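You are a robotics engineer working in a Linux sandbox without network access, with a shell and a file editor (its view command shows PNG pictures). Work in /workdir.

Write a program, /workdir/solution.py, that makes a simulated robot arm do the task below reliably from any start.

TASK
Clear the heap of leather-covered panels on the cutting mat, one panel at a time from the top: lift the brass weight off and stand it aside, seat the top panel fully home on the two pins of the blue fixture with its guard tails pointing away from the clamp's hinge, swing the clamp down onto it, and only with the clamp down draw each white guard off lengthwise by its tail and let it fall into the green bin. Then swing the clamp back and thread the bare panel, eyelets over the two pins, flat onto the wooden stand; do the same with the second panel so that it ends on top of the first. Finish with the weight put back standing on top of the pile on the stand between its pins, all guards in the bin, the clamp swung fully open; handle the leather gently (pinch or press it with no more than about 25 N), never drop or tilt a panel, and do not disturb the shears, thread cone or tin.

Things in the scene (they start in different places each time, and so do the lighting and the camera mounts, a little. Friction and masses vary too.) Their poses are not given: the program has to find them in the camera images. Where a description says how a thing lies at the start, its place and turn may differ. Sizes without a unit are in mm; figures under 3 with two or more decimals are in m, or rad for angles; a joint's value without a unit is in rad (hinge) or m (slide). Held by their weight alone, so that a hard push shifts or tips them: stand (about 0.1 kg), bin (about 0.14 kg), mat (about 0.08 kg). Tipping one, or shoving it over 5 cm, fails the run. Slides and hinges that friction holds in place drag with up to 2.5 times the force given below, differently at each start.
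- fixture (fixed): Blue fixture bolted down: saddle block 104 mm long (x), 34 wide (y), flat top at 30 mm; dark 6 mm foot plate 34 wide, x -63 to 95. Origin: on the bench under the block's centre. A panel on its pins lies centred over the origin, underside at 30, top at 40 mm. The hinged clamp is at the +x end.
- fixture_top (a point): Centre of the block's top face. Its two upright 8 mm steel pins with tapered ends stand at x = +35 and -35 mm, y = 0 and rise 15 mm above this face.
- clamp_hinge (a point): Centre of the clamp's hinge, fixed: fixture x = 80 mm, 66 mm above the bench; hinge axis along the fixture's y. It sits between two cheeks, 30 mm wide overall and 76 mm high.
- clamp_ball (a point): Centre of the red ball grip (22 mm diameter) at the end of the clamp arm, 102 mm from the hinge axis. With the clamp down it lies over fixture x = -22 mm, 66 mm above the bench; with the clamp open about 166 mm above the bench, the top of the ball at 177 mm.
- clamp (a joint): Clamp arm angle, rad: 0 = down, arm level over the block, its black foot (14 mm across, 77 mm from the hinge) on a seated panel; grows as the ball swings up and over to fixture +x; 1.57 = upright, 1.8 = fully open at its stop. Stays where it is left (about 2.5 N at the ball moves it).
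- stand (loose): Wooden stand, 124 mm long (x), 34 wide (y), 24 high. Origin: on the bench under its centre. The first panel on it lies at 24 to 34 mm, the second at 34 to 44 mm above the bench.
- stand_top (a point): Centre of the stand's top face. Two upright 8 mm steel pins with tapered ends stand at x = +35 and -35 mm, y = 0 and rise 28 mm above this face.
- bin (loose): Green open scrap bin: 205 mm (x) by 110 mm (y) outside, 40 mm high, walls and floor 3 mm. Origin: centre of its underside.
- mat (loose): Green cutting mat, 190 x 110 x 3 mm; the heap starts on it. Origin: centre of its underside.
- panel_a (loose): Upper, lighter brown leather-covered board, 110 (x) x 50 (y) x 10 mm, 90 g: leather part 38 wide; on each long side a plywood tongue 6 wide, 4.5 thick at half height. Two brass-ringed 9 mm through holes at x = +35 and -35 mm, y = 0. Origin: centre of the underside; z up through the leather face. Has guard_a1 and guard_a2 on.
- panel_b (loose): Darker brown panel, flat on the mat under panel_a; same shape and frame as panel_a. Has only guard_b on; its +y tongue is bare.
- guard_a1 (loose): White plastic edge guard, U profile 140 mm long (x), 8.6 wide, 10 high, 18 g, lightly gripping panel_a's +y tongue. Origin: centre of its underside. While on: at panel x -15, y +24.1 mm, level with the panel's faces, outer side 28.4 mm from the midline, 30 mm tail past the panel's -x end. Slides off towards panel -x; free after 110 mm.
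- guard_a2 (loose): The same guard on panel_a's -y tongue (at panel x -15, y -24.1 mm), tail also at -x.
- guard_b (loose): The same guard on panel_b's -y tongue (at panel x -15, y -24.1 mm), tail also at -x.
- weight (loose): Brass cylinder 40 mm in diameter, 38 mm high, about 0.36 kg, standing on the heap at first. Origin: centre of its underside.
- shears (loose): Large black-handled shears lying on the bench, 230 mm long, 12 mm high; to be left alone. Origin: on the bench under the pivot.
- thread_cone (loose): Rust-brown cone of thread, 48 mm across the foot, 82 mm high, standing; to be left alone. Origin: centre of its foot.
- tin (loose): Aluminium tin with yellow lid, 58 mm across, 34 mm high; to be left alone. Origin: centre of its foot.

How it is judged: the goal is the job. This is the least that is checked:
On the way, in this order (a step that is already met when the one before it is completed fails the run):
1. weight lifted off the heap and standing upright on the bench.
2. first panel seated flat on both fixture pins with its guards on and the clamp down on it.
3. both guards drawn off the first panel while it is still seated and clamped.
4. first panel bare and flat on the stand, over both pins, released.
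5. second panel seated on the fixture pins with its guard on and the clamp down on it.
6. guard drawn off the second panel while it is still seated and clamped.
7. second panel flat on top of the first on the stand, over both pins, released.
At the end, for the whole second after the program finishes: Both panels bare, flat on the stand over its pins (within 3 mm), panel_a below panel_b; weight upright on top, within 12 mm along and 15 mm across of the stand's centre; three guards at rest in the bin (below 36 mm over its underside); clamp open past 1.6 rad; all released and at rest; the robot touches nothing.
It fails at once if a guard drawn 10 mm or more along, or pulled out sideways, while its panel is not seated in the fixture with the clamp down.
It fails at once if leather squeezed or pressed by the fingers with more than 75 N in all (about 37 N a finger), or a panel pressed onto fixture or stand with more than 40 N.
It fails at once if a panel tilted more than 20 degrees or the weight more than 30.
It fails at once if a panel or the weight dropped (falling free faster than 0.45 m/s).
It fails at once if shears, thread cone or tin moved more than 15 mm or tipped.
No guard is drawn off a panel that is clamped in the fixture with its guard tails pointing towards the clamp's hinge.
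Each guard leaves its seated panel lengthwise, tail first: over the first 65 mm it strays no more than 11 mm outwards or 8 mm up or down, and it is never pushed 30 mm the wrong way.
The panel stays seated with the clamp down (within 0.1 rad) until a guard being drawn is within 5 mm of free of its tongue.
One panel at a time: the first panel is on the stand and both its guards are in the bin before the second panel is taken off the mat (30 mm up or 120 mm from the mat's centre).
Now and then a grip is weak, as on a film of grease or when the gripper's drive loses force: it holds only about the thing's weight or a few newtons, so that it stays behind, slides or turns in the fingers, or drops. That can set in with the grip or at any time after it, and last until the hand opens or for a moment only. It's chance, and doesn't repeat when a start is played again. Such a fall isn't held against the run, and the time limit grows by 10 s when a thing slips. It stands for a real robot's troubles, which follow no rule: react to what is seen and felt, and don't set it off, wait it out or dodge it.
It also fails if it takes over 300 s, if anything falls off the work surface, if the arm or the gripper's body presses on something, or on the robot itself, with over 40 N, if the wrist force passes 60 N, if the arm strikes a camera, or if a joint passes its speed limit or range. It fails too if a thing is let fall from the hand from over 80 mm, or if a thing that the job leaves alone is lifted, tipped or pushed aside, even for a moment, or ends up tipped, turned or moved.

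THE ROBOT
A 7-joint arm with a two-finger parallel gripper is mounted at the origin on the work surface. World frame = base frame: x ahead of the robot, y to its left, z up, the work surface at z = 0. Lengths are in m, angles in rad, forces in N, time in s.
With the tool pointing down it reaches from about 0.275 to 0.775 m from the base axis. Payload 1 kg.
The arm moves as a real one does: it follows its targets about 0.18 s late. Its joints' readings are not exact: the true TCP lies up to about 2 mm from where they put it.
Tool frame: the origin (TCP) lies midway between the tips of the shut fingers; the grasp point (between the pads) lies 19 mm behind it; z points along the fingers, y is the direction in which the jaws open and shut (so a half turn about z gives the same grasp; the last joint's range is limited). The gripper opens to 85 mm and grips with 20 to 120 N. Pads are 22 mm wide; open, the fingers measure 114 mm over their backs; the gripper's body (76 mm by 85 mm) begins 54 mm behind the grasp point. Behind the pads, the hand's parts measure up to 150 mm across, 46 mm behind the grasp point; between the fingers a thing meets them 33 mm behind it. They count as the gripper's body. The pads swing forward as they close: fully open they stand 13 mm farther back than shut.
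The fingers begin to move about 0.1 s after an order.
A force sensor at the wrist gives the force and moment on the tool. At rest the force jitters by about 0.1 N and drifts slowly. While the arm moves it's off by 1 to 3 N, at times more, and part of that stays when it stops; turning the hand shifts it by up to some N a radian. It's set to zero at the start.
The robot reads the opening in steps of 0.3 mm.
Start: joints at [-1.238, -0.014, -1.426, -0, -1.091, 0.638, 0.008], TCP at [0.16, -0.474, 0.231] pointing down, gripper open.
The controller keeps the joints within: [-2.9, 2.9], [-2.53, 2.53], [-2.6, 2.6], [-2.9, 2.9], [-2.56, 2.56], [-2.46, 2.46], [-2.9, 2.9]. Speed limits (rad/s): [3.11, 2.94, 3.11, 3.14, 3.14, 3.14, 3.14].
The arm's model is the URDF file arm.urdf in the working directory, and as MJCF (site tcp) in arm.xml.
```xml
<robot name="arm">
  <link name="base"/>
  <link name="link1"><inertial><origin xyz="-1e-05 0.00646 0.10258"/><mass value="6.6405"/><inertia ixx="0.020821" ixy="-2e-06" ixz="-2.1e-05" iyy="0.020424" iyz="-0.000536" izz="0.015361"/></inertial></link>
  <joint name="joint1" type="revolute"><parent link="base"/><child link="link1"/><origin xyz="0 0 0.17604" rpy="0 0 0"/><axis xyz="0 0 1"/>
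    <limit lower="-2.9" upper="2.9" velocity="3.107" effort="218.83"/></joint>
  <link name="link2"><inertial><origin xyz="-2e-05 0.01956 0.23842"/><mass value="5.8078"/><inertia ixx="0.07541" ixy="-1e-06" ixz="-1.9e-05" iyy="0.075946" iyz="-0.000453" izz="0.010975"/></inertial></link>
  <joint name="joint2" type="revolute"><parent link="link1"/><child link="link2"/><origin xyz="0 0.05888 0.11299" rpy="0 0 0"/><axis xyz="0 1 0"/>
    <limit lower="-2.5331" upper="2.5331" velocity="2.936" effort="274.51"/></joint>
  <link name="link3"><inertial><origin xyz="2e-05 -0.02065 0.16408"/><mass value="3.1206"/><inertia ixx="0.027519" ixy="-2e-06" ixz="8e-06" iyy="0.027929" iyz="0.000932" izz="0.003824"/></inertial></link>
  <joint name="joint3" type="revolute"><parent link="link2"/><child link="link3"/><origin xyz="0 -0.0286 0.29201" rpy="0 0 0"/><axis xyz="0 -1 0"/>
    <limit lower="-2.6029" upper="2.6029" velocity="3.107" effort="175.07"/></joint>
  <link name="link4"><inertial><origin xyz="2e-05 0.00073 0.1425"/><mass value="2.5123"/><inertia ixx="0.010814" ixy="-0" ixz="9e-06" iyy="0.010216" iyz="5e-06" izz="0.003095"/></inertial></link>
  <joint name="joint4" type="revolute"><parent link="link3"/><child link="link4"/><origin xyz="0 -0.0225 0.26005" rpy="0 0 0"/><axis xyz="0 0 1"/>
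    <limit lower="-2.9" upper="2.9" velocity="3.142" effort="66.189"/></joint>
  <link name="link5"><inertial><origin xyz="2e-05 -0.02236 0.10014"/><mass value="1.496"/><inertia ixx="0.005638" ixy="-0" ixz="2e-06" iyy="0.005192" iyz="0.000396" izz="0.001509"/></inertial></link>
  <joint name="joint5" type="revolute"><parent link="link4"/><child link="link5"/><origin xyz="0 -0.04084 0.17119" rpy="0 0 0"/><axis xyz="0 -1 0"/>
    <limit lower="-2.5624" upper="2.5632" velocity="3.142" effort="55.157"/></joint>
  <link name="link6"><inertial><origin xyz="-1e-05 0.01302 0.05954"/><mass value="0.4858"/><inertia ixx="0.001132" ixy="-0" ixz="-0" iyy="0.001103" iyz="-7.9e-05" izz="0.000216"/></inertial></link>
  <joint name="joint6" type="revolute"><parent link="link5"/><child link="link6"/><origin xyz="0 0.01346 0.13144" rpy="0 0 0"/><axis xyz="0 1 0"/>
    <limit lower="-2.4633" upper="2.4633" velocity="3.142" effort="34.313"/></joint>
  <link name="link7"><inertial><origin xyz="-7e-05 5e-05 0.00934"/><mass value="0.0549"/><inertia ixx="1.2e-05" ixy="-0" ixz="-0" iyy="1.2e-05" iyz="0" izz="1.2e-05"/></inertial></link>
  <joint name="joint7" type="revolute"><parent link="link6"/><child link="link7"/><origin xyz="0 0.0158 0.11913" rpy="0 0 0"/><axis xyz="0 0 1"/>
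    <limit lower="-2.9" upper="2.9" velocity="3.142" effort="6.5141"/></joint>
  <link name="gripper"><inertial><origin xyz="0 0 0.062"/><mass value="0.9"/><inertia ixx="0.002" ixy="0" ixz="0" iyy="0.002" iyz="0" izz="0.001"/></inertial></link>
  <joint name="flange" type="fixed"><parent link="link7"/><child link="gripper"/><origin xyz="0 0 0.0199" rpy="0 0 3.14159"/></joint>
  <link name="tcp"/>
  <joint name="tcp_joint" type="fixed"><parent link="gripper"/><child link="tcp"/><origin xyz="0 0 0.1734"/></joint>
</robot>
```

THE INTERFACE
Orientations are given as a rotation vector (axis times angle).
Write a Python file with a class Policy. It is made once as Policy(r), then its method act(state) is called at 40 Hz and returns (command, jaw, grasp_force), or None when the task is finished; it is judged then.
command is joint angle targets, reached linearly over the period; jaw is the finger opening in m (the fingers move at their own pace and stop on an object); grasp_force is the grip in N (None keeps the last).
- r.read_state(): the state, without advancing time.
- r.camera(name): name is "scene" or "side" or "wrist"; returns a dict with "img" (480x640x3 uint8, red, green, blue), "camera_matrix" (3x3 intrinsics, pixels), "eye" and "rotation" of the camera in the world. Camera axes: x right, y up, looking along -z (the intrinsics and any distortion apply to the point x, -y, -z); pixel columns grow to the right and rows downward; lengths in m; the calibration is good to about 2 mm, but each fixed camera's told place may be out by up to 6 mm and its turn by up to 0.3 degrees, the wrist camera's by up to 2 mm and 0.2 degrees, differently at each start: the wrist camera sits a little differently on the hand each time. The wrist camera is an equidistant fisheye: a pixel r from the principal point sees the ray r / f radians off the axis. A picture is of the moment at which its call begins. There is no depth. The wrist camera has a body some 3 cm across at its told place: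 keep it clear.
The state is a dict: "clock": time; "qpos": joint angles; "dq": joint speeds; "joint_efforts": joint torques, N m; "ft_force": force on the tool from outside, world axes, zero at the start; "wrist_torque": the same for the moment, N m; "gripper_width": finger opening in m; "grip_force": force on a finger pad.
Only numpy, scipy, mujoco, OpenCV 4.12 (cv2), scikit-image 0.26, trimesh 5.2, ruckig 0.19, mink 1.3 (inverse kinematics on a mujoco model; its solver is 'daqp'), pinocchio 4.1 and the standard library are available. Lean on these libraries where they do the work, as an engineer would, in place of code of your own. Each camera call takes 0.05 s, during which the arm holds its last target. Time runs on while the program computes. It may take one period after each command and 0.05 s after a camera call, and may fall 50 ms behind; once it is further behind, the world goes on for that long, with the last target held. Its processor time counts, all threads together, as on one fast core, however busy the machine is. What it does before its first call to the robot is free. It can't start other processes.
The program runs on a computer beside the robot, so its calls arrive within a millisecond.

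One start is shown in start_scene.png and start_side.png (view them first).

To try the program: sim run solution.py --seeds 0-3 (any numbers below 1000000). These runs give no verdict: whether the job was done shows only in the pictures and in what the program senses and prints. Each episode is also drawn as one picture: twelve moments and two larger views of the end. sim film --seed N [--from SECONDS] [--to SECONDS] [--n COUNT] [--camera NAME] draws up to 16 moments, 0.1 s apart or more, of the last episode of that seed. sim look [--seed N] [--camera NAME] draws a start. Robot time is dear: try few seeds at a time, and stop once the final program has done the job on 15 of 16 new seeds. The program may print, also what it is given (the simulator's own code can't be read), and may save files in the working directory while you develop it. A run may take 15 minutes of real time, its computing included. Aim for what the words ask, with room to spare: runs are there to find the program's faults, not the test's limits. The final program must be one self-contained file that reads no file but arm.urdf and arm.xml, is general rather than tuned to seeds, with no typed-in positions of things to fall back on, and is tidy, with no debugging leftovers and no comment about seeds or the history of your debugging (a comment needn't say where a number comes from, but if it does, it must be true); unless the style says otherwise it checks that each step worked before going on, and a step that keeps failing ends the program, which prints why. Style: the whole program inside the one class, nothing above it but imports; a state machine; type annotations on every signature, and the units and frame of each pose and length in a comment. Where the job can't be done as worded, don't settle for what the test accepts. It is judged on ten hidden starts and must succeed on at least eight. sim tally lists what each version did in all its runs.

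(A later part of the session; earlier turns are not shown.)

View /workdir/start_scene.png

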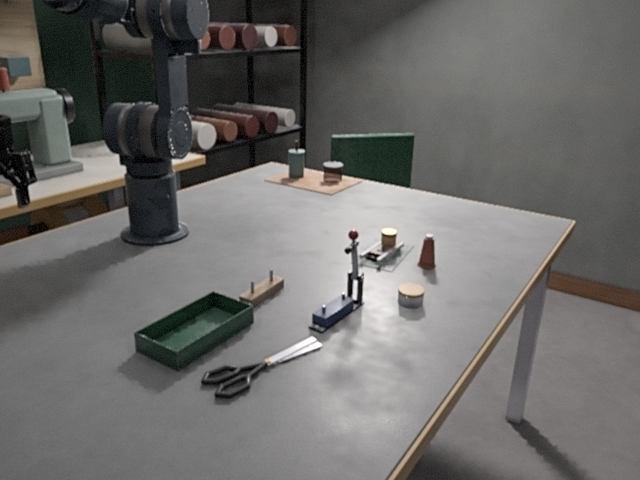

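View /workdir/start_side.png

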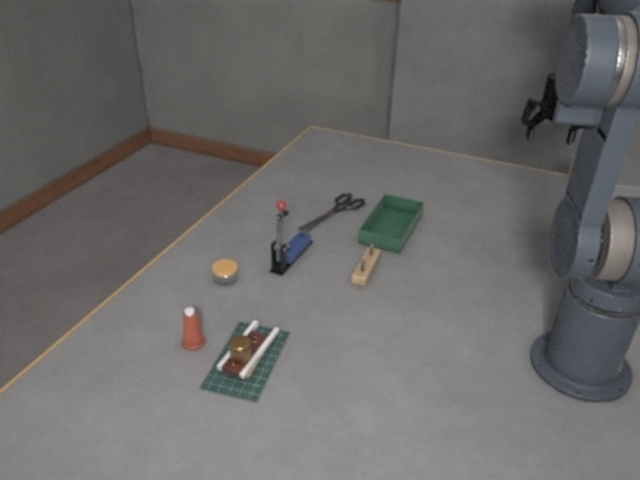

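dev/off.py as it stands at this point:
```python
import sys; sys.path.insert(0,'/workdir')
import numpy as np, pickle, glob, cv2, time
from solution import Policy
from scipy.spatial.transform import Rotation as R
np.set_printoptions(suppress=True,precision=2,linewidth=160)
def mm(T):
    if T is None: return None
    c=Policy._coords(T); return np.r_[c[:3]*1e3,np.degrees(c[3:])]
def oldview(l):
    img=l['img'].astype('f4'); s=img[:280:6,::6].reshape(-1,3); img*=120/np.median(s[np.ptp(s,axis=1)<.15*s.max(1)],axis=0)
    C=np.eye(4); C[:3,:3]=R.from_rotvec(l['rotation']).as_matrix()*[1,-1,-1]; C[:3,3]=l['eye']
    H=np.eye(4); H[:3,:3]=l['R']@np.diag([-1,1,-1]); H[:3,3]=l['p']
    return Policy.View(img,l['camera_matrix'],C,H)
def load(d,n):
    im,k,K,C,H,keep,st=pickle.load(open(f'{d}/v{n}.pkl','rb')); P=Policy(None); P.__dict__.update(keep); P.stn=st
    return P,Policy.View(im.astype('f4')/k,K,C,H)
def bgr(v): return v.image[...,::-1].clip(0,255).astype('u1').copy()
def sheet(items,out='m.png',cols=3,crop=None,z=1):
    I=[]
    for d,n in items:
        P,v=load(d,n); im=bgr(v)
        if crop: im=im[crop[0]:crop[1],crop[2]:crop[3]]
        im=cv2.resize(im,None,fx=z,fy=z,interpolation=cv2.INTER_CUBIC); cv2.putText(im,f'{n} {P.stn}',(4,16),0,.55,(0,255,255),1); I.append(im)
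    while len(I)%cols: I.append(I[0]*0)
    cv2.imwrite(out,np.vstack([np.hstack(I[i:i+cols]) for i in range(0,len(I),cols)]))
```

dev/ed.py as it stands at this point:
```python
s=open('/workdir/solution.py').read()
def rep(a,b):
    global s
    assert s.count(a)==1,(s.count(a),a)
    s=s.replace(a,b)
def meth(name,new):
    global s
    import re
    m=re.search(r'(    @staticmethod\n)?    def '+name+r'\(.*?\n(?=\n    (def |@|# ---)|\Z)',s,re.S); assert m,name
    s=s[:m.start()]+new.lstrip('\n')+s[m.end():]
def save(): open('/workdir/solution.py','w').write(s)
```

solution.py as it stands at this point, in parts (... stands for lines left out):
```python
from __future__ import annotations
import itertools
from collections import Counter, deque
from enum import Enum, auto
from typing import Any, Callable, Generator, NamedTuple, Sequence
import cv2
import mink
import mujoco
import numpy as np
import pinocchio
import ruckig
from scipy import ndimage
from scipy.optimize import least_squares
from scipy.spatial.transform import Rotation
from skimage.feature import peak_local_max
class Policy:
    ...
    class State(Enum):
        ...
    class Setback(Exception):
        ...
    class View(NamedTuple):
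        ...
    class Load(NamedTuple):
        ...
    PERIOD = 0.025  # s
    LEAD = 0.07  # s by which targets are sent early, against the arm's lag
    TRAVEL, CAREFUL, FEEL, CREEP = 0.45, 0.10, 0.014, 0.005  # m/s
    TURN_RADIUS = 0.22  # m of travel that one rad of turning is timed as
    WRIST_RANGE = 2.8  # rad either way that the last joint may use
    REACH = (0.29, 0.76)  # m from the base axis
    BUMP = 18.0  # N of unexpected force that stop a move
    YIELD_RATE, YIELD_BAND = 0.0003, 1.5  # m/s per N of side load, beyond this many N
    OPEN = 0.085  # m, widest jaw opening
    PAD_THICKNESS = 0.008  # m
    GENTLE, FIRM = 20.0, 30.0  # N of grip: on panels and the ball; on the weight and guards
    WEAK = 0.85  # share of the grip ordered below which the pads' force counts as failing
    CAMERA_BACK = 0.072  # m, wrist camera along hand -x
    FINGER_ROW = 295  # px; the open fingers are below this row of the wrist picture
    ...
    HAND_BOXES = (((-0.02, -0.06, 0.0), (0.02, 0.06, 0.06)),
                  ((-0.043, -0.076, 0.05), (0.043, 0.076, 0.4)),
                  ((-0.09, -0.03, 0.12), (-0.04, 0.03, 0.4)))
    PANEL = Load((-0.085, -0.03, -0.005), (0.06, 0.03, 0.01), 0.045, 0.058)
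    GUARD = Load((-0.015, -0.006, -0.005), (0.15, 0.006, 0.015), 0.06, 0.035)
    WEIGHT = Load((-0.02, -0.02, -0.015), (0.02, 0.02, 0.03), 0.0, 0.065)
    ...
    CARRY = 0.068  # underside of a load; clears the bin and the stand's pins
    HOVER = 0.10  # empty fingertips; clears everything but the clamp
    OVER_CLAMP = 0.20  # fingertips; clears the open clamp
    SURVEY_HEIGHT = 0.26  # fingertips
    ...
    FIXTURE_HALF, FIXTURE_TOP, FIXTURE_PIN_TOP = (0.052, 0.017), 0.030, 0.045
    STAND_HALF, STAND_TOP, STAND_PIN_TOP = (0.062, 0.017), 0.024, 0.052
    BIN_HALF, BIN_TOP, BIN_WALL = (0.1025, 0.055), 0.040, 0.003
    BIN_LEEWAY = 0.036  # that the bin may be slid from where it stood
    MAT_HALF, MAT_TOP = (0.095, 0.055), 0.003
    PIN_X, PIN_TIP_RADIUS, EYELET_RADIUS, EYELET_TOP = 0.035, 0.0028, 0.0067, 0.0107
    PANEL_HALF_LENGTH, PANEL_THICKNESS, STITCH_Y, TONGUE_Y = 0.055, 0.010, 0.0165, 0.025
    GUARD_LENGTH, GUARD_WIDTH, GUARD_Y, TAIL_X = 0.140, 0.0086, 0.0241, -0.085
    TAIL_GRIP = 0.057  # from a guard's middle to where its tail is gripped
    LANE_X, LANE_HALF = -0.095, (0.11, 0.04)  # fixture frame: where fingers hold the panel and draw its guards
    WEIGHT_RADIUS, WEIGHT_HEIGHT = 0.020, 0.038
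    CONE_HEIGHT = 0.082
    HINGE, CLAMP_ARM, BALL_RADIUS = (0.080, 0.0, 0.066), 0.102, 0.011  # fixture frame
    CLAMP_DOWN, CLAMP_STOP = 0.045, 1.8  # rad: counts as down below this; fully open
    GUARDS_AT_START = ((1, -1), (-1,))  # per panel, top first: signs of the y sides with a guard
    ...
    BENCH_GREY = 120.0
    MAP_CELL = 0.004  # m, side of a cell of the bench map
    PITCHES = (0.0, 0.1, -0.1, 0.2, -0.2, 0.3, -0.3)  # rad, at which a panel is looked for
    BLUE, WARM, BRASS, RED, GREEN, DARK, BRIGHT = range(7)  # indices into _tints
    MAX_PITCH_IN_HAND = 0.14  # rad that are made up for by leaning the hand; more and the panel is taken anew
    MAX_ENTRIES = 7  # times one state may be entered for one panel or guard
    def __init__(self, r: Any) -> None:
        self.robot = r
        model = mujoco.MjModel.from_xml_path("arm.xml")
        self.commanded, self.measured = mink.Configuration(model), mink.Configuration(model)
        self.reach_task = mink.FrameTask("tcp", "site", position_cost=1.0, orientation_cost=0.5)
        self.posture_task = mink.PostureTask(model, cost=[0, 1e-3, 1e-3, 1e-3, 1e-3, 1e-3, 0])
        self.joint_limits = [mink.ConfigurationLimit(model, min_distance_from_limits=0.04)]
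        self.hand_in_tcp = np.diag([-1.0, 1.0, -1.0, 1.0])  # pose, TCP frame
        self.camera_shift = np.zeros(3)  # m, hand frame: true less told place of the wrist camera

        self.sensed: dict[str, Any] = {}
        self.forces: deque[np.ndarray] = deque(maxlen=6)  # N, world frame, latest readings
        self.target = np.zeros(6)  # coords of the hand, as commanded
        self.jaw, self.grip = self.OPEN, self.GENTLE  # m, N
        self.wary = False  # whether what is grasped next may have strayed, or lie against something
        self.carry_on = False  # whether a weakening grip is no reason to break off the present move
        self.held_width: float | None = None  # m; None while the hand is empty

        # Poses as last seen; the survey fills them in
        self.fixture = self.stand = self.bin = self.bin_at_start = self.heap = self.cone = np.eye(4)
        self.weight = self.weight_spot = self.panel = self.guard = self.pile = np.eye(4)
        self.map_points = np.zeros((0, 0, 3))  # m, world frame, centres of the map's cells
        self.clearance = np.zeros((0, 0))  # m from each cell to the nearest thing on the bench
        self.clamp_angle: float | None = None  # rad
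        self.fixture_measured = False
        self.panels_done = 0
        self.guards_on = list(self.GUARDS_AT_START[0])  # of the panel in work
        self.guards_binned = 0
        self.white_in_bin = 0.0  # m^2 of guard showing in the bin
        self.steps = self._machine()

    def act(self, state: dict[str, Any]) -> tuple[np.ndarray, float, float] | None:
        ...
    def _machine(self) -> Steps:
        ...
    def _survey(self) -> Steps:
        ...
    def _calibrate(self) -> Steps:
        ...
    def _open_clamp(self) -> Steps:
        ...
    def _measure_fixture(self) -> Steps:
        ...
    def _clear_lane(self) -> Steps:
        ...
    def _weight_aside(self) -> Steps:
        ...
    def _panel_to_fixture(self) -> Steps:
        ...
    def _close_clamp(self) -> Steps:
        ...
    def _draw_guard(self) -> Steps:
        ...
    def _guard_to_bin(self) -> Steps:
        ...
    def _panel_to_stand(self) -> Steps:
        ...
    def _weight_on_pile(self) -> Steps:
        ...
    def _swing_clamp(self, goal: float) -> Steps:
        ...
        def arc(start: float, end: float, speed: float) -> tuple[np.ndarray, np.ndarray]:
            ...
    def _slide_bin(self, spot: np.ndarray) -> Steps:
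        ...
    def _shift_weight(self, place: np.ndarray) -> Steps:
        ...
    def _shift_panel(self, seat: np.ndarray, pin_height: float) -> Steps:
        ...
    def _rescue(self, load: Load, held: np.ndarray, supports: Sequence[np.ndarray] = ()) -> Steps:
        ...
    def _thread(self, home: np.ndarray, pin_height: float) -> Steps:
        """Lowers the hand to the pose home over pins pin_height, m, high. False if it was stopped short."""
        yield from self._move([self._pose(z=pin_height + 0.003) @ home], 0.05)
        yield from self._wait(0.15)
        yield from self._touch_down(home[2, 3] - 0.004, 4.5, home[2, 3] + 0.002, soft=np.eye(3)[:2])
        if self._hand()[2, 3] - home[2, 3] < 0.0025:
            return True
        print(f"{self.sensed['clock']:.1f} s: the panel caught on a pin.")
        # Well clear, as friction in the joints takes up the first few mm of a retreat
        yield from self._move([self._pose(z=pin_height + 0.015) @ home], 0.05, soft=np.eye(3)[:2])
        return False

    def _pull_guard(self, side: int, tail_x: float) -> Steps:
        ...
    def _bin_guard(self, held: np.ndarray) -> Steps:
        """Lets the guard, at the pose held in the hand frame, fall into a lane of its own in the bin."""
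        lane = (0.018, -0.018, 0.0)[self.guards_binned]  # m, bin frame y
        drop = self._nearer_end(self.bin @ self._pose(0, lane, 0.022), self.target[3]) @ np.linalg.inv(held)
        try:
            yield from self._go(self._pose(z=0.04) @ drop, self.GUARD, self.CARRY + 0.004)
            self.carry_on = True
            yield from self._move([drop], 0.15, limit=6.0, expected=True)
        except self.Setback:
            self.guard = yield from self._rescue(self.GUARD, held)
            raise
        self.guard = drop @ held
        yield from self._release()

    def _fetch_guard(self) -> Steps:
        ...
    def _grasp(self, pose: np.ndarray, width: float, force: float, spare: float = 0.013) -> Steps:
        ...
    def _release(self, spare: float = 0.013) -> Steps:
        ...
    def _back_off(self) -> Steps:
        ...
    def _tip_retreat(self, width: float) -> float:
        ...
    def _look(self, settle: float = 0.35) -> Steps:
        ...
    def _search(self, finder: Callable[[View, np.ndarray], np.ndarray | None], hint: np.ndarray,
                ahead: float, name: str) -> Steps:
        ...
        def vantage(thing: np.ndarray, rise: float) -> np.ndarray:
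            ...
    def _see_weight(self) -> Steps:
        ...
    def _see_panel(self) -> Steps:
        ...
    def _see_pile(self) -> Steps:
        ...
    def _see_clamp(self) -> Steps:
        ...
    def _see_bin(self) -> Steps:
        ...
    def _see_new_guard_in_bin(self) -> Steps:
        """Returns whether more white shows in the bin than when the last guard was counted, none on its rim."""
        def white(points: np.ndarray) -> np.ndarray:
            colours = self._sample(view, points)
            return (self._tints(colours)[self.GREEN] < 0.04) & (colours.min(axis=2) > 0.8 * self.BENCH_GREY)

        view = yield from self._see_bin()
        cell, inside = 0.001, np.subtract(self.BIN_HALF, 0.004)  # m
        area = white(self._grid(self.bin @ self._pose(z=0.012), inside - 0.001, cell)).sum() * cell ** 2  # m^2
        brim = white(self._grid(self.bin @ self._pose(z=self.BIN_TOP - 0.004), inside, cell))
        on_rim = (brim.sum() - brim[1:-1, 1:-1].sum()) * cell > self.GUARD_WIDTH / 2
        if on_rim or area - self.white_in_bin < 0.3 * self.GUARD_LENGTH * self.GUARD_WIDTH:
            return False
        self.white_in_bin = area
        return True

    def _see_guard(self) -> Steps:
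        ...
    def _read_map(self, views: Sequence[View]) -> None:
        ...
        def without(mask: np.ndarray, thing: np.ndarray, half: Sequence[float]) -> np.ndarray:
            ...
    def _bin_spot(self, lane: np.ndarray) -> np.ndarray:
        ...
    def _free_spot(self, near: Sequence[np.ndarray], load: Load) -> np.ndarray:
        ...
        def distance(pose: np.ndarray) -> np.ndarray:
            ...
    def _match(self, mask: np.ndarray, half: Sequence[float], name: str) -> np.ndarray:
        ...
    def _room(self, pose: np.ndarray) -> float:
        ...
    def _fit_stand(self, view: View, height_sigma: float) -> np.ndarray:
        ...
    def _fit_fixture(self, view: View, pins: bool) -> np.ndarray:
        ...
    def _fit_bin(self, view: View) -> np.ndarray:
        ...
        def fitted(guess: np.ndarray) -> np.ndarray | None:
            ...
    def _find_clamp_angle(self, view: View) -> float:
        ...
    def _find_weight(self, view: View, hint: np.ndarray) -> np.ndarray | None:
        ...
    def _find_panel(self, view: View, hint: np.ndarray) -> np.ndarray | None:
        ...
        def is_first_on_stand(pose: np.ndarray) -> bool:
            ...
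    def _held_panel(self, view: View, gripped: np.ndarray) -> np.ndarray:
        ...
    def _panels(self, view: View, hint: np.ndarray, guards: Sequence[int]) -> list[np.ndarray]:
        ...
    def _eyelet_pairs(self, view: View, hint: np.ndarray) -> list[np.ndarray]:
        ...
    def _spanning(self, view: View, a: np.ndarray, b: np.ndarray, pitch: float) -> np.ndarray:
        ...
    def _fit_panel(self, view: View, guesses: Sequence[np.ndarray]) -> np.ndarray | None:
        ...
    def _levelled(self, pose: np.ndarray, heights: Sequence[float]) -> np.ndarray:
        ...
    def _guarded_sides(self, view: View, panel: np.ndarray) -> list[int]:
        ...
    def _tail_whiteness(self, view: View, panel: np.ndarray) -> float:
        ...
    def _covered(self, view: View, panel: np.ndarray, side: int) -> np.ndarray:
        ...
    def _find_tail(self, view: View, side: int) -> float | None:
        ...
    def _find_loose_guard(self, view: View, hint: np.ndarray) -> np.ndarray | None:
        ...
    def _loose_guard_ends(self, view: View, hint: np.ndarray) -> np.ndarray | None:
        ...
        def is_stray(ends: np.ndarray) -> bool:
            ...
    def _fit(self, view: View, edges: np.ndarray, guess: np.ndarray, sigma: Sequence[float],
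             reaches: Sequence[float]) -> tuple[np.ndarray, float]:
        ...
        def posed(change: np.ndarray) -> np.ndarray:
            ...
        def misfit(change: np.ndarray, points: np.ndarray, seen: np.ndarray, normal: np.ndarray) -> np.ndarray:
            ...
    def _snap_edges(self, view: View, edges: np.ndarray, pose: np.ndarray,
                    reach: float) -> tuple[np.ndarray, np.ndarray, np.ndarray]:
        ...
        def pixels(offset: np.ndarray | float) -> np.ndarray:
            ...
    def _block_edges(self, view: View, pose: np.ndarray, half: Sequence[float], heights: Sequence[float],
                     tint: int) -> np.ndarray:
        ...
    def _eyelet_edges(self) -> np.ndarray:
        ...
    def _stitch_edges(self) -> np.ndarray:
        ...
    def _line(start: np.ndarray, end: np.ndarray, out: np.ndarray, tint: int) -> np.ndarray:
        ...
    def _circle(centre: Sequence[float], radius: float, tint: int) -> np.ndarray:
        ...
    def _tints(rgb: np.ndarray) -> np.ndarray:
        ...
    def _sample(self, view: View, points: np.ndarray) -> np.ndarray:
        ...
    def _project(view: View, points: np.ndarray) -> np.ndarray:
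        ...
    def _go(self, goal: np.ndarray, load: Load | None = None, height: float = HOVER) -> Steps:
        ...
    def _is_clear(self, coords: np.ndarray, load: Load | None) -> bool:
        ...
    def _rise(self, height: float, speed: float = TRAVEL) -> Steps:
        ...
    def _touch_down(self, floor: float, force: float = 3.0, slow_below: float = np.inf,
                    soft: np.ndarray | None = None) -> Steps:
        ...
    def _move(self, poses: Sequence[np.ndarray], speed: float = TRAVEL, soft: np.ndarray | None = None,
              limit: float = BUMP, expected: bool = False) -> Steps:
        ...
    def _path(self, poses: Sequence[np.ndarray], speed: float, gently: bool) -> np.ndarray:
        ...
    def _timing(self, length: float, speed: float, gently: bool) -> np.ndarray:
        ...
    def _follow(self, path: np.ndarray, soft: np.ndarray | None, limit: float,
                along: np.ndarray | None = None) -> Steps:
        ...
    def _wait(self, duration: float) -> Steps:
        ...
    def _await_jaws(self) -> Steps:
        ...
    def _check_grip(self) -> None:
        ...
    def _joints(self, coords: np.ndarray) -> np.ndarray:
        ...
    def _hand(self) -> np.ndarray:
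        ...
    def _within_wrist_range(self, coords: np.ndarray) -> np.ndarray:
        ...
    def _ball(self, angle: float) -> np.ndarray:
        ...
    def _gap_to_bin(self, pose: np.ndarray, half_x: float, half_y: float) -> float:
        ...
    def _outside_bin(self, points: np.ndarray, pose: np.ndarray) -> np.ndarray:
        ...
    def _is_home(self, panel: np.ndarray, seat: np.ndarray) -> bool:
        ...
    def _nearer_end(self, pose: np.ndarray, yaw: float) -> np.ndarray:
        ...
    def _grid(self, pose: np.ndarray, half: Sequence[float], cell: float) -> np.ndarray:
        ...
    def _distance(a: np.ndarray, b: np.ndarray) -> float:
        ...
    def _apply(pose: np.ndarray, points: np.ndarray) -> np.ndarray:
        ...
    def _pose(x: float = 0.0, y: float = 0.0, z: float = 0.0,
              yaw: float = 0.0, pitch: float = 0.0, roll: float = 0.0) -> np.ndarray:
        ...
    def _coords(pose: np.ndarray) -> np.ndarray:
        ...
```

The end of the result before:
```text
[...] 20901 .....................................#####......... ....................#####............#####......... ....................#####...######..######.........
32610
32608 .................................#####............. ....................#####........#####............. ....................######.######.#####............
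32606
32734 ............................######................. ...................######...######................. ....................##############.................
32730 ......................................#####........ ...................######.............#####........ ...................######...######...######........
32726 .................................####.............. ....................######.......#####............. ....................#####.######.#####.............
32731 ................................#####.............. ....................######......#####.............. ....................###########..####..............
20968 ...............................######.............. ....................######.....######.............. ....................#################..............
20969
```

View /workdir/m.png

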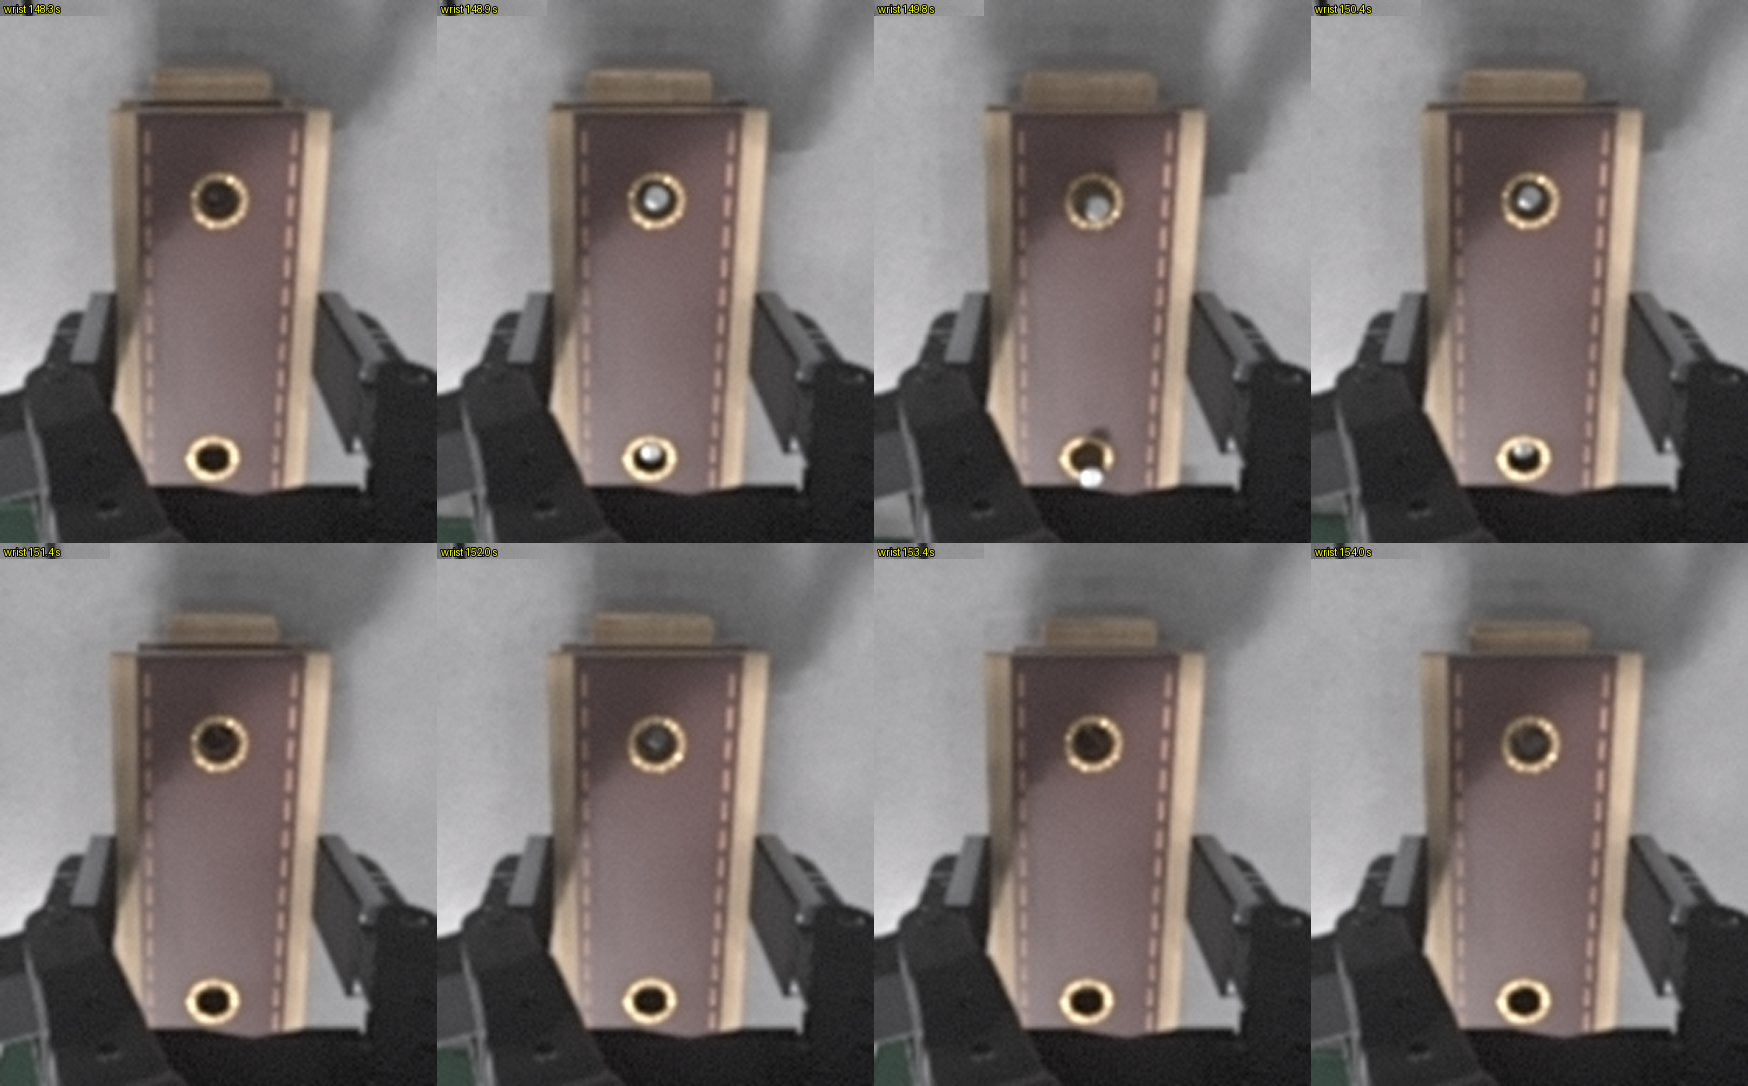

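```bash
cd /workdir; cat > dev/t21.py <<'E'
from off import *
import re
rng=np.random.default_rng(1)
for d in sorted(glob.glob('data/r*'))[6:]:
    L=open(d+'/log.txt').read(); o=[]
    for n,h,ok,r in re.findall(r'v(\d+) _held_panel \[(.*)\]\n.*thread (\w+) \[(.*?)\]',L):
        P,v=load(d,n); h=np.array(h.split(),float); g=P._pose(*h[:2]/1e3,h[2]/1e3)
        raw=[]
        for k in range(8):
            v2=v._replace(image=(v.image+rng.normal(0,2,v.image.shape)).astype('f4'))
            raw.append(mm(np.linalg.inv(v.hand)@P._fit_panel(v2,[v.hand@g@P._pose(z=-s,pitch=p) for p in P.PITCHES for s in (0,.005)]))-mm(g))
        raw=np.array(raw); i=np.abs(raw[:,2]).argmax(); j=np.abs(raw[:,4]).argmax()
        o.append(f"{P.stn[10]}{P.panels_done} end{float(r.split()[2]):5.1f} z{raw[i,2]:5.1f} p{raw[j,4]:5.1f} |")
    if o: print(d[-5:],*o)
E
python dev/t21.py
```

```text
15622 f0 end -0.0 z  0.4 p  0.4 | s0 end -0.6 z  0.2 p  0.1 | f1 end -0.0 z  0.3 p  0.1 | s1 end -0.6 z  0.3 p  0.1 |
26032 f0 end  0.2 z -1.5 p  0.0 | s0 end -0.3 z -1.2 p -0.1 | f1 end  0.2 z -1.4 p  0.2 | s1 end -0.3 z -1.1 p  0.1 |
26034 f0 end  0.5 z -1.0 p  0.4 | s0 end -0.7 z -0.5 p -0.2 | f1 end  0.4 z -0.8 p  0.4 | s1 end -0.8 z -0.5 p -0.2 |
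26037 f0 end  0.3 z -0.2 p  0.8 | s0 end -0.3 z  0.1 p -0.3 | f1 end  0.3 z -0.2 p -0.1 | s1 end -0.3 z  0.1 p -0.2 |
26042 f0 end  0.1 z -0.5 p  0.5 | s0 end -0.2 z -0.1 p -0.2 | f1 end  0.0 z  0.1 p -0.3 | s1 end -0.2 z -0.2 p -0.2 |
_3678 f0 end  0.3 z -0.9 p  0.4 |
_3682 f0 end  0.6 z -1.4 p  0.3 | s0 end -0.4 z -0.9 p  0.1 | s1 end  0.2 z -1.5 p  0.2 |
_3684 f0 end  0.3 z -1.3 p  0.3 | f1 end  0.3 z -1.2 p  0.2 | s1 end  1.5 z -0.8 p -0.3 |
_3688 f0 end  0.6 z  0.4 p  0.7 | s0 end  0.4 z -2.0 p -0.3 | f1 end  0.0 z -1.1 p -0.2 | s1 end  2.3 z -1.0 p -0.3 |
20893 f0 end -0.3 z  0.6 p  0.6 | s0 end -0.2 z  0.3 p  0.2 | f1 end -0.4 z  0.7 p  0.6 | s1 end  0.4 z -0.1 p  0.1 |
20895 f0 end  0.7 z -0.3 p -0.4 | s0 end -0.3 z  0.8 p -0.2 | f1 end  0.7 z -0.2 p -0.1 | s1 end  0.2 z  0.4 p -0.2 |
20891 f0 end  0.3 z  1.1 p  1.1 | s0 end -0.4 z  1.2 p -0.2 | f1 end  0.2 z  1.0 p -0.3 | s1 end -0.4 z  1.3 p -0.2 |
20901 f0 end  0.3 z -0.2 p  0.3 | s0 end -0.5 z  0.2 p  0.1 | f1 end  0.3 z  0.1 p  0.1 | s1 end -3.9 z  0.1 p -0.1 |
32608 f0 end  0.6 z -0.2 p  0.5 | s0 end -0.4 z  0.6 p -0.2 | f1 end  0.6 z  0.1 p  0.1 | s1 end -0.4 z  0.6 p -0.2 |
32734 f0 end  0.5 z  0.7 p  0.4 | s0 end -0.2 z  1.4 p -0.3 | f1 end  0.5 z  0.8 p -0.2 | s1 end -0.2 z  1.3 p -0.2 |
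32730 f0 end 24.5 z  1.1 p  0.4 | f0 end -0.3 z  1.2 p  0.4 | s0 end -0.4 z  0.8 p  0.2 | f1 end -0.3 z  1.0 p  0.1 | s1 end -0.4 z  0.7 p  0.1 |
32726 f0 end  0.4 z -0.2 p  0.3 | s0 end -0.7 z  0.3 p  0.3 | f1 end  0.4 z  0.1 p -0.3 | s1 end -0.7 z  0.5 p -0.2 |
32731 f0 end  0.3 z -0.3 p  0.5 | s0 end -0.2 z  0.1 p -0.2 | f1 end  0.2 z -0.1 p -0.2 | s1 end -0.2 z -0.2 p -0.3 |
20968 f0 end  0.3 z -0.2 p  0.2 | s0 end -0.6 z  0.5 p  0.2 | f1 end  0.2 z  0.3 p  0.3 | s1 end -0.6 z  0.5 p  0.1 |
20969 f0 end  0.3 z -0.1 p  0.4 |
```

```bash
cd /workdir/dev && python - <<'E'
from ed import *
rep("""        if self._hand()[2, 3] - home[2, 3] < 0.0025:
""","""        if self._hand()[2, 3] - home[2, 3] < 0.006:  # it may have sunk in the fingers by less than can be seen
""")
rep("lane = (0.018, -0.018, 0.0)[","lane = (0.02, -0.022, 0.0)[")
rep("""        self.guard = drop @ held
        yield from self._release()
""","""        self.guard, self.let_go_in_bin = drop @ held, True
        yield from self._release()
""")
rep("""        self.white_in_bin = 0.0  # m^2 of guard showing in the bin
""","""        self.white_in_bin = 0.0  # m^2 of guard showing in the bin
        self.let_go_in_bin = False  # whether the guard drawn last was felt in the fingers until they opened in the bin
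""")
rep('''"""Returns whether more white shows in the bin than when the last guard was counted, none on its rim."""''',
'''"""Returns whether another guard is in the bin: more white shows there than before, none on its rim.

        A guard that was let go inside the bin need not add any white, as it may lie on top of the others.
        """''')
rep("""        if on_rim or area - self.white_in_bin < 0.3 * self.GUARD_LENGTH * self.GUARD_WIDTH:
            return False
""","""        added = (area - self.white_in_bin) / (self.GUARD_LENGTH * self.GUARD_WIDTH)  # guards
        may_be_stacked, self.let_go_in_bin = self.let_go_in_bin and self.guards_binned > 0, False
        if on_rim or added < (-0.3 if may_be_stacked else 0.3):
            return False
""")
save()
E
cd ..; awk 'length>120{print FNR": "length}' solution.py; md5sum solution.py; sim run solution.py --seeds 417,430-432 2>&1 | cut -c1-200
```

```text
ec04c37bbd402a856268ce7c3a2065c6  solution.py
seed 417: ran (161.37 s, 0.72 s of it while the program computed)
  peaks (forces smoothed over 0.04 s; joint_speed as a share of its limit): {'wrist_N': 29.12, 'joint_speed': 0.68}
  printed:
    Job done after 160 s.
seed 430: ran (176.27 s, 1.07 s of it while the program computed)
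  peaks (forces smoothed over 0.04 s; joint_speed as a share of its limit): {'wrist_N': 26.16, 'joint_speed': 0.68}
  printed:
    69.5 s, DRAW_GUARD: the grip is weak.
    96.8 s, PANEL_TO_STAND: the grip was lost.
    Job done after 175 s.
seed 431: ran (156.82 s, 0.78 s of it while the program computed)
  peaks (forces smoothed over 0.04 s; joint_speed as a share of its limit): {'wrist_N': 24.32, 'joint_speed': 0.63}
  printed:
    Job done after 155 s.
seed 432: ran (159.73 s, 0.96 s of it while the program computed)
  peaks (forces smoothed over 0.04 s; joint_speed as a share of its limit): {'wrist_N': 17.59, 'joint_speed': 0.64}
  printed:
    Job done after 158 s.
seed 417 drawn, picture: /workdir/pics/film_78_417.png
seed 430 drawn, picture: /workdir/pics/film_78_430.png
seed 431 drawn, picture: /workdir/pics/film_78_431.png
seed 432 drawn, picture: /workdir/pics/film_78_432.png
4 run
```

```bash
cd /workdir; sim film --seed 430 --from 93.5 --to 104 --n 16 --camera wrist; sim run solution.py --seeds 433-436 2>&1 | cut -c1-200
```

View /workdir/pics/part_11_430.png

```text
picture: /workdir/pics/part_11_430.png
seed 433: ran (175.31 s, 1.58 s of it while the program computed)
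  peaks (forces smoothed over 0.04 s; joint_speed as a share of its limit): {'wrist_N': 25.8, 'joint_speed': 0.65}
  printed:
    65.3 s, DRAW_GUARD: the grip has gone weak.
    Job done after 174 s.
seed 434: ran (164.42 s, 1.27 s of it while the program computed)
  peaks (forces smoothed over 0.04 s; joint_speed as a share of its limit): {'wrist_N': 18.01, 'joint_speed': 0.65}
  printed:
    68.1 s, DRAW_GUARD: the grip is weak.
    Job done after 163 s.
seed 435: ran (158.96 s, 1.33 s of it while the program computed)
  peaks (forces smoothed over 0.04 s; joint_speed as a share of its limit): {'wrist_N': 28.01, 'joint_speed': 0.63}
  printed:
    Job done after 158 s.
seed 436: ran (190.01 s, 0.91 s of it while the program computed)
  peaks (forces smoothed over 0.04 s; joint_speed as a share of its limit): {'wrist_N': 28.15, 'joint_speed': 0.66}
  printed:
    58.7 s, DRAW_GUARD: the grip is weak.
    79.9 s, DRAW_GUARD: the grip has gone weak.
    91.1 s, GUARD_TO_BIN: the grip is weak.
    Job done after 189 s.
seed 433 drawn, picture: /workdir/pics/film_82_433.png
seed 434 drawn, picture: /workdir/pics/film_82_434.png
seed 435 drawn, picture: /workdir/pics/film_82_435.png
seed 436 drawn, picture: /workdir/pics/film_82_436.png
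4 run
```

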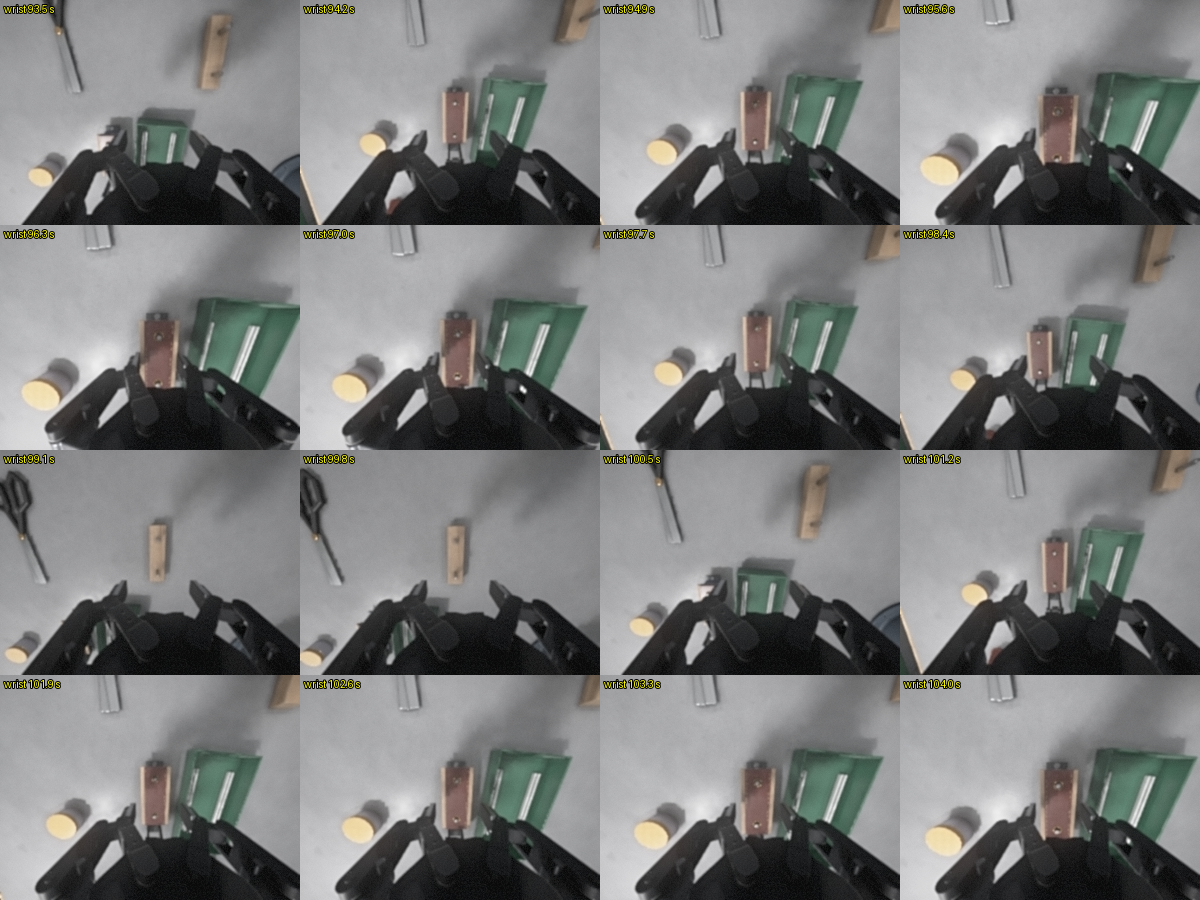

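```bash
cd /workdir; sim film --seed 436 --from 78.5 --to 101 --n 16 --camera wrist; sim run solution.py --seeds 437-440 2>&1 | cut -c1-200
```

View /workdir/pics/part_12_436.png

```text
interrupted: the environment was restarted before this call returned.
```

```text
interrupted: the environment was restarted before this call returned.
```

Call bash:
```json
{"restart": true}
```

```bash
cd /workdir; md5sum solution.py; timeout 20 python -c "import solution; solution.Policy(None); print('import ok')"; grep -n -i "seed\|pickle\|debug\|TODO\|open(" solution.py; grep -n "print(" solution.py; timeout 20 sim tally | tail -8; ls -lt pics | head -8; pgrep -af "sim run" | head -3
python - <<'E'
import cv2,glob,numpy as np
o=[]
for s in (417,430,431,432,433,434,435,436):
    f=max(glob.glob(f'/workdir/pics/film_*_{s}.png'),key=lambda p:int(p.split('_')[1])); im=cv2.imread(f)[675:]
    im=cv2.resize(im,None,fx=.8,fy=.8); cv2.putText(im,str(s),(200,22),0,.8,(0,255,255),2); o.append(im)
cv2.imwrite('/workdir/m.png',np.vstack([np.hstack(o[i:i+2]) for i in range(0,8,2)]))
E
```

View /workdir/m.png

```text
ec04c37bbd402a856268ce7c3a2065c6  solution.py
import ok
180:                print(f"Giving up: {state.name} keeps failing: {reason}.")
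188:                print(f"{self.sensed['clock']:.1f} s, {state.name}: {reason}.")
190:        print(f"Job done after {self.sensed['clock']:.0f} s.")
449:            print(f"{self.sensed['clock']:.1f} s, while putting it down: {setback}.")
459:        print(f"{self.sensed['clock']:.1f} s: the panel caught on a pin.")
version 14, dev/logged.py: 3 runs, on seeds 22,118,152; peak wrist force 27 N, highest fall 8 mm, largest shift of a thing to be left alone 0 mm
version 15, solution.py: 4 runs, on seeds 22,200-202; peak wrist force 28 N, highest fall 10 mm, largest shift of a thing to be left alone 0 mm
version 16, dev/survey.py: 20 runs, on seeds 201,300-318; peak wrist force 1 N, highest fall 0 mm, largest shift of a thing to be left alone 0 mm
version 17, dev/logged.py: 4 runs, on seeds 201,303,305,314; peak wrist force 27 N, highest fall 10 mm, largest shift of a thing to be left alone 0 mm
version 18, solution.py: 4 runs, on seeds 400-403; peak wrist force 22 N, highest fall 11 mm, largest shift of a thing to be left alone 0 mm
version 19, dev/logged.py: 2 runs, on seeds 400,402; peak wrist force 22 N, highest fall 5 mm, largest shift of a thing to be left alone 0 mm
version 20, solution.py: 12 runs, on seeds 402,410-420; peak wrist force 29 N, highest fall 12 mm, largest shift of a thing to be left alone 0 mm
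version 21, solution.py as it stands: 12 runs, on seeds 417,430-440; peak wrist force 29 N, highest fall 12 mm, largest shift of a thing to be left alone 0 mm
total 151400
-rw-r--r-- 1 agent agent 1345474 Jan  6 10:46 part_12_436.png
-rw-r--r-- 1 agent agent 1706327 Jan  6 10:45 film_82_436.png
-rw-r--r-- 1 agent agent 1731994 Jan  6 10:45 film_82_435.png
-rw-r--r-- 1 agent agent 1755464 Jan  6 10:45 film_82_434.png
-rw-r--r-- 1 agent agent 1770539 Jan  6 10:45 film_82_433.png
-rw-r--r-- 1 agent agent 1365113 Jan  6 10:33 part_11_430.png
-rw-r--r-- 1 agent agent 1756644 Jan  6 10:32 film_78_432.png
```

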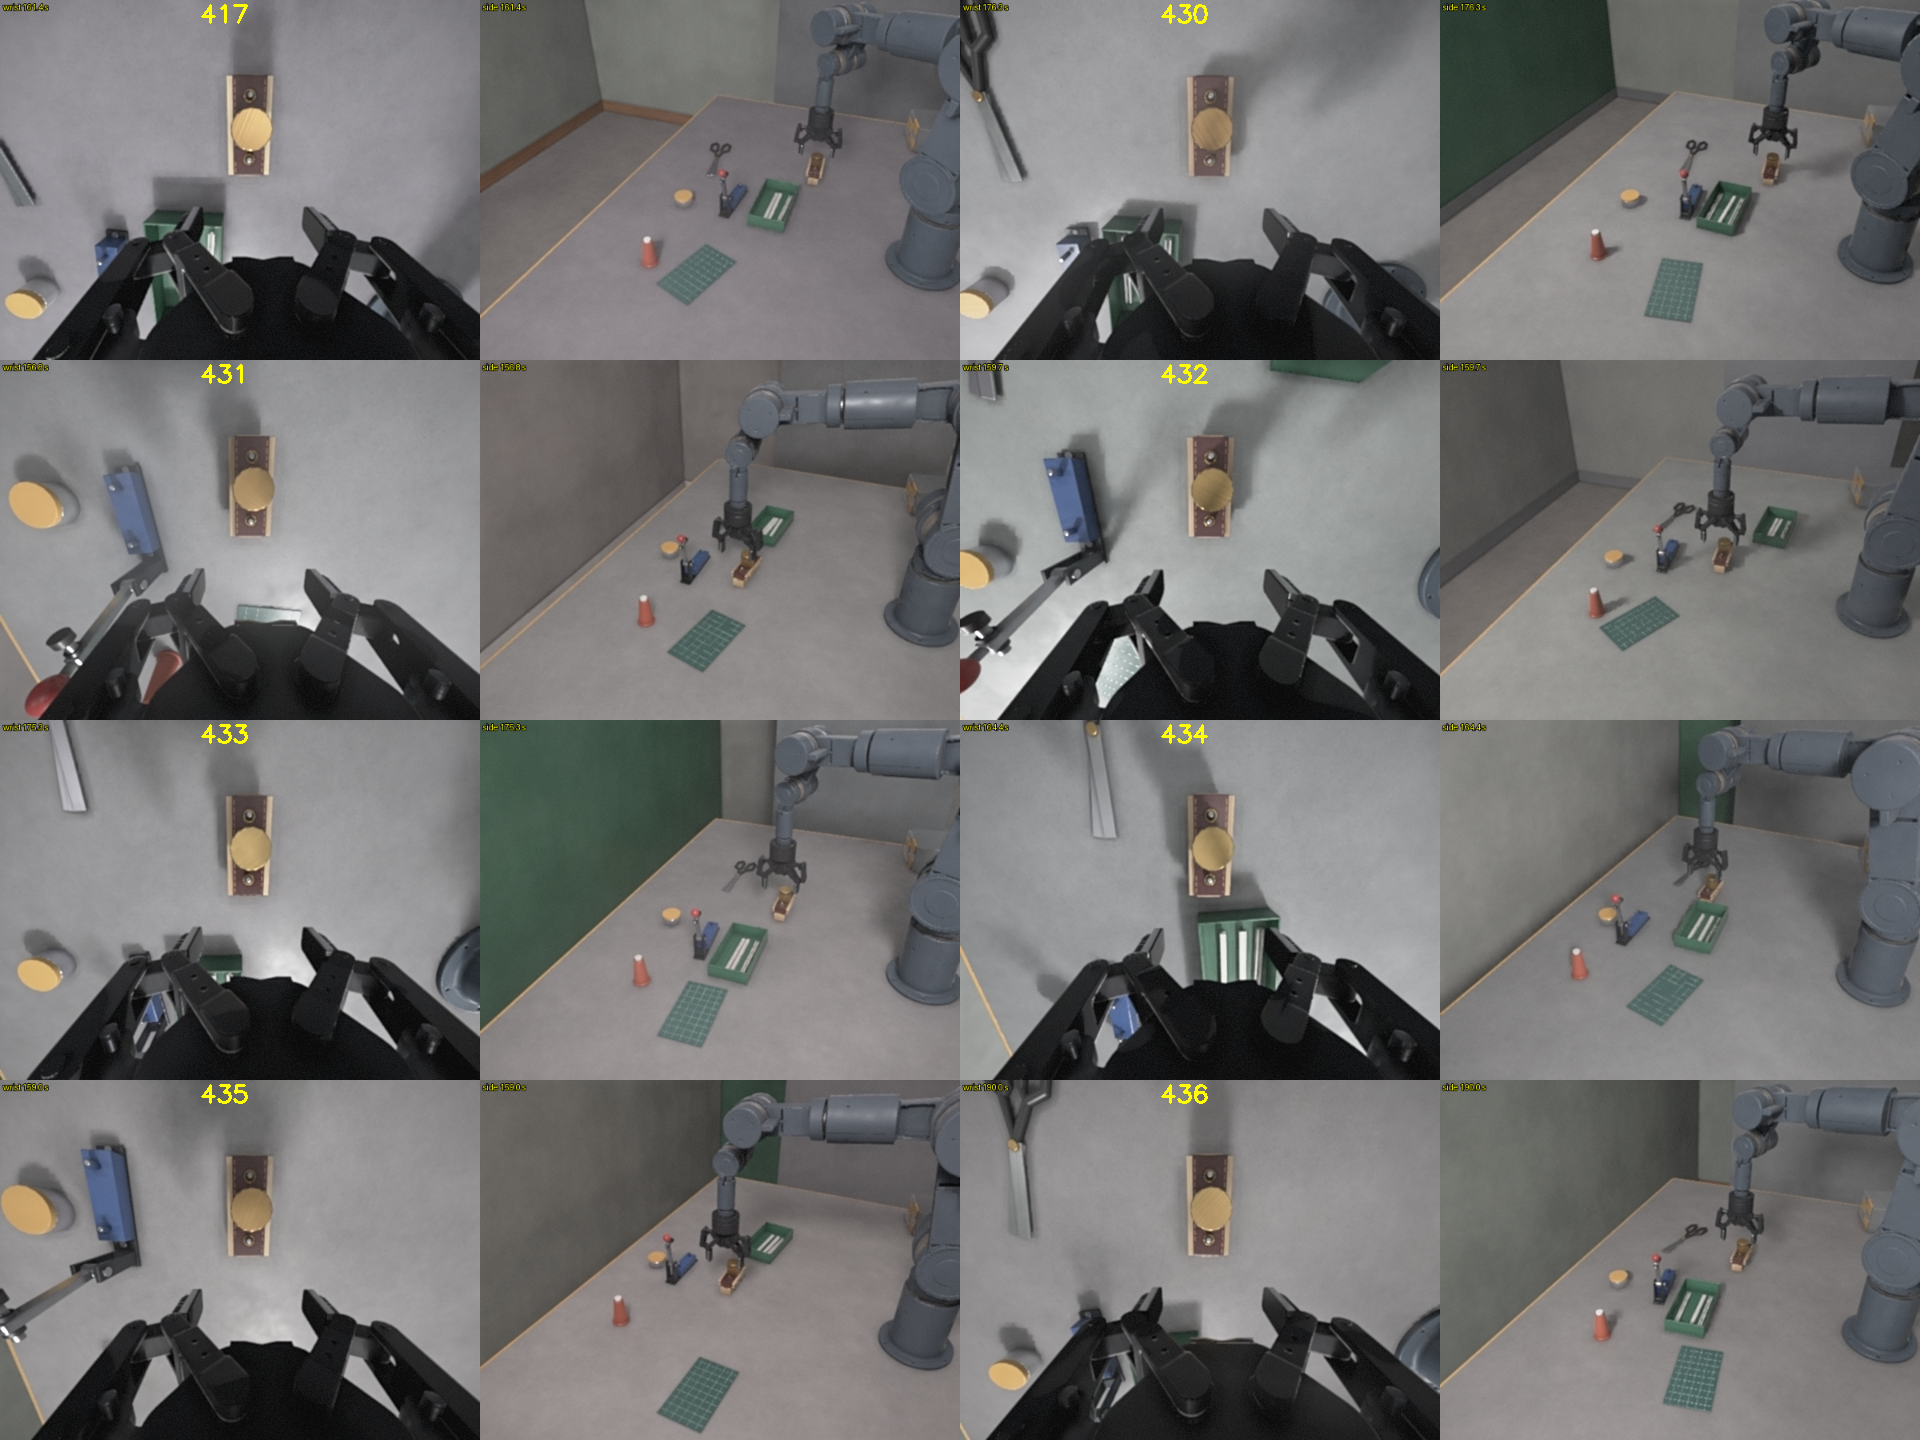

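View /workdir/pics/part_12_436.png

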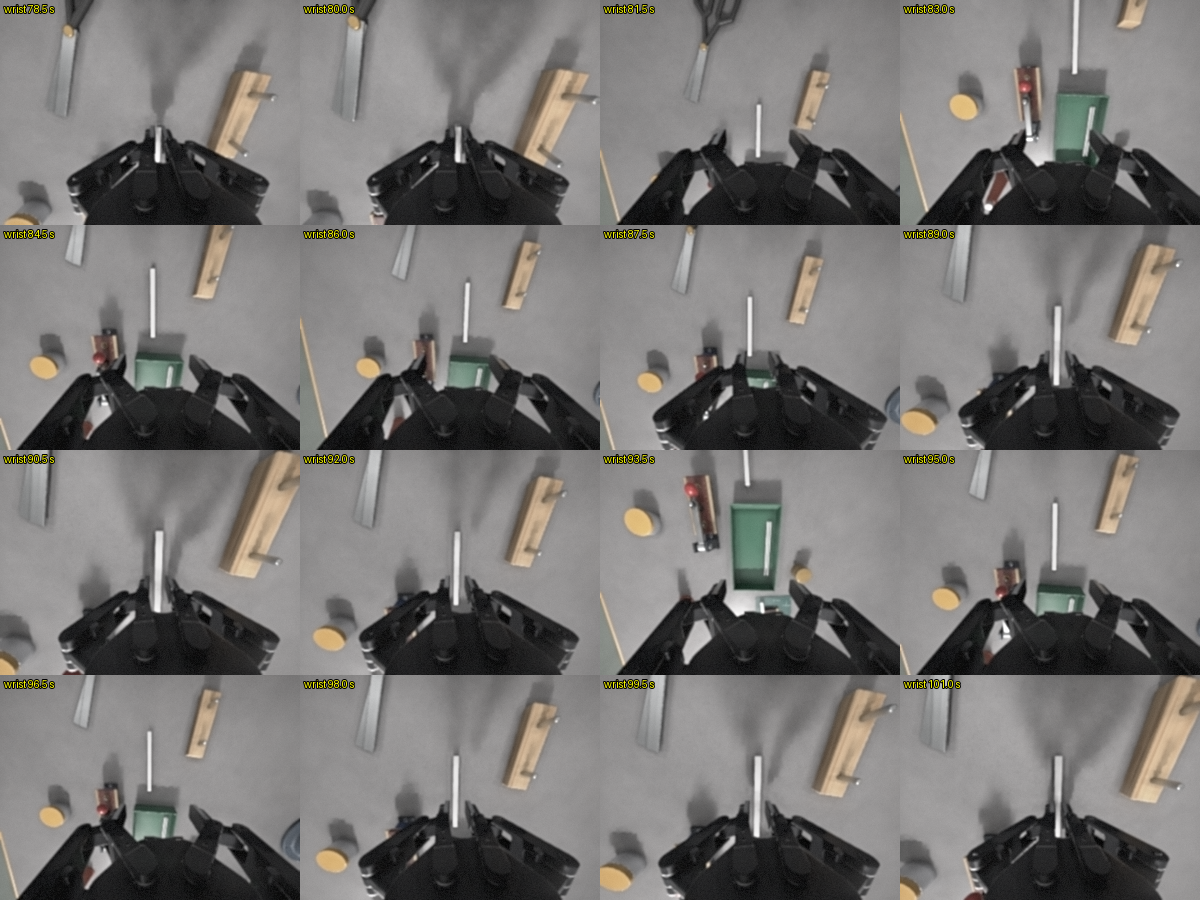

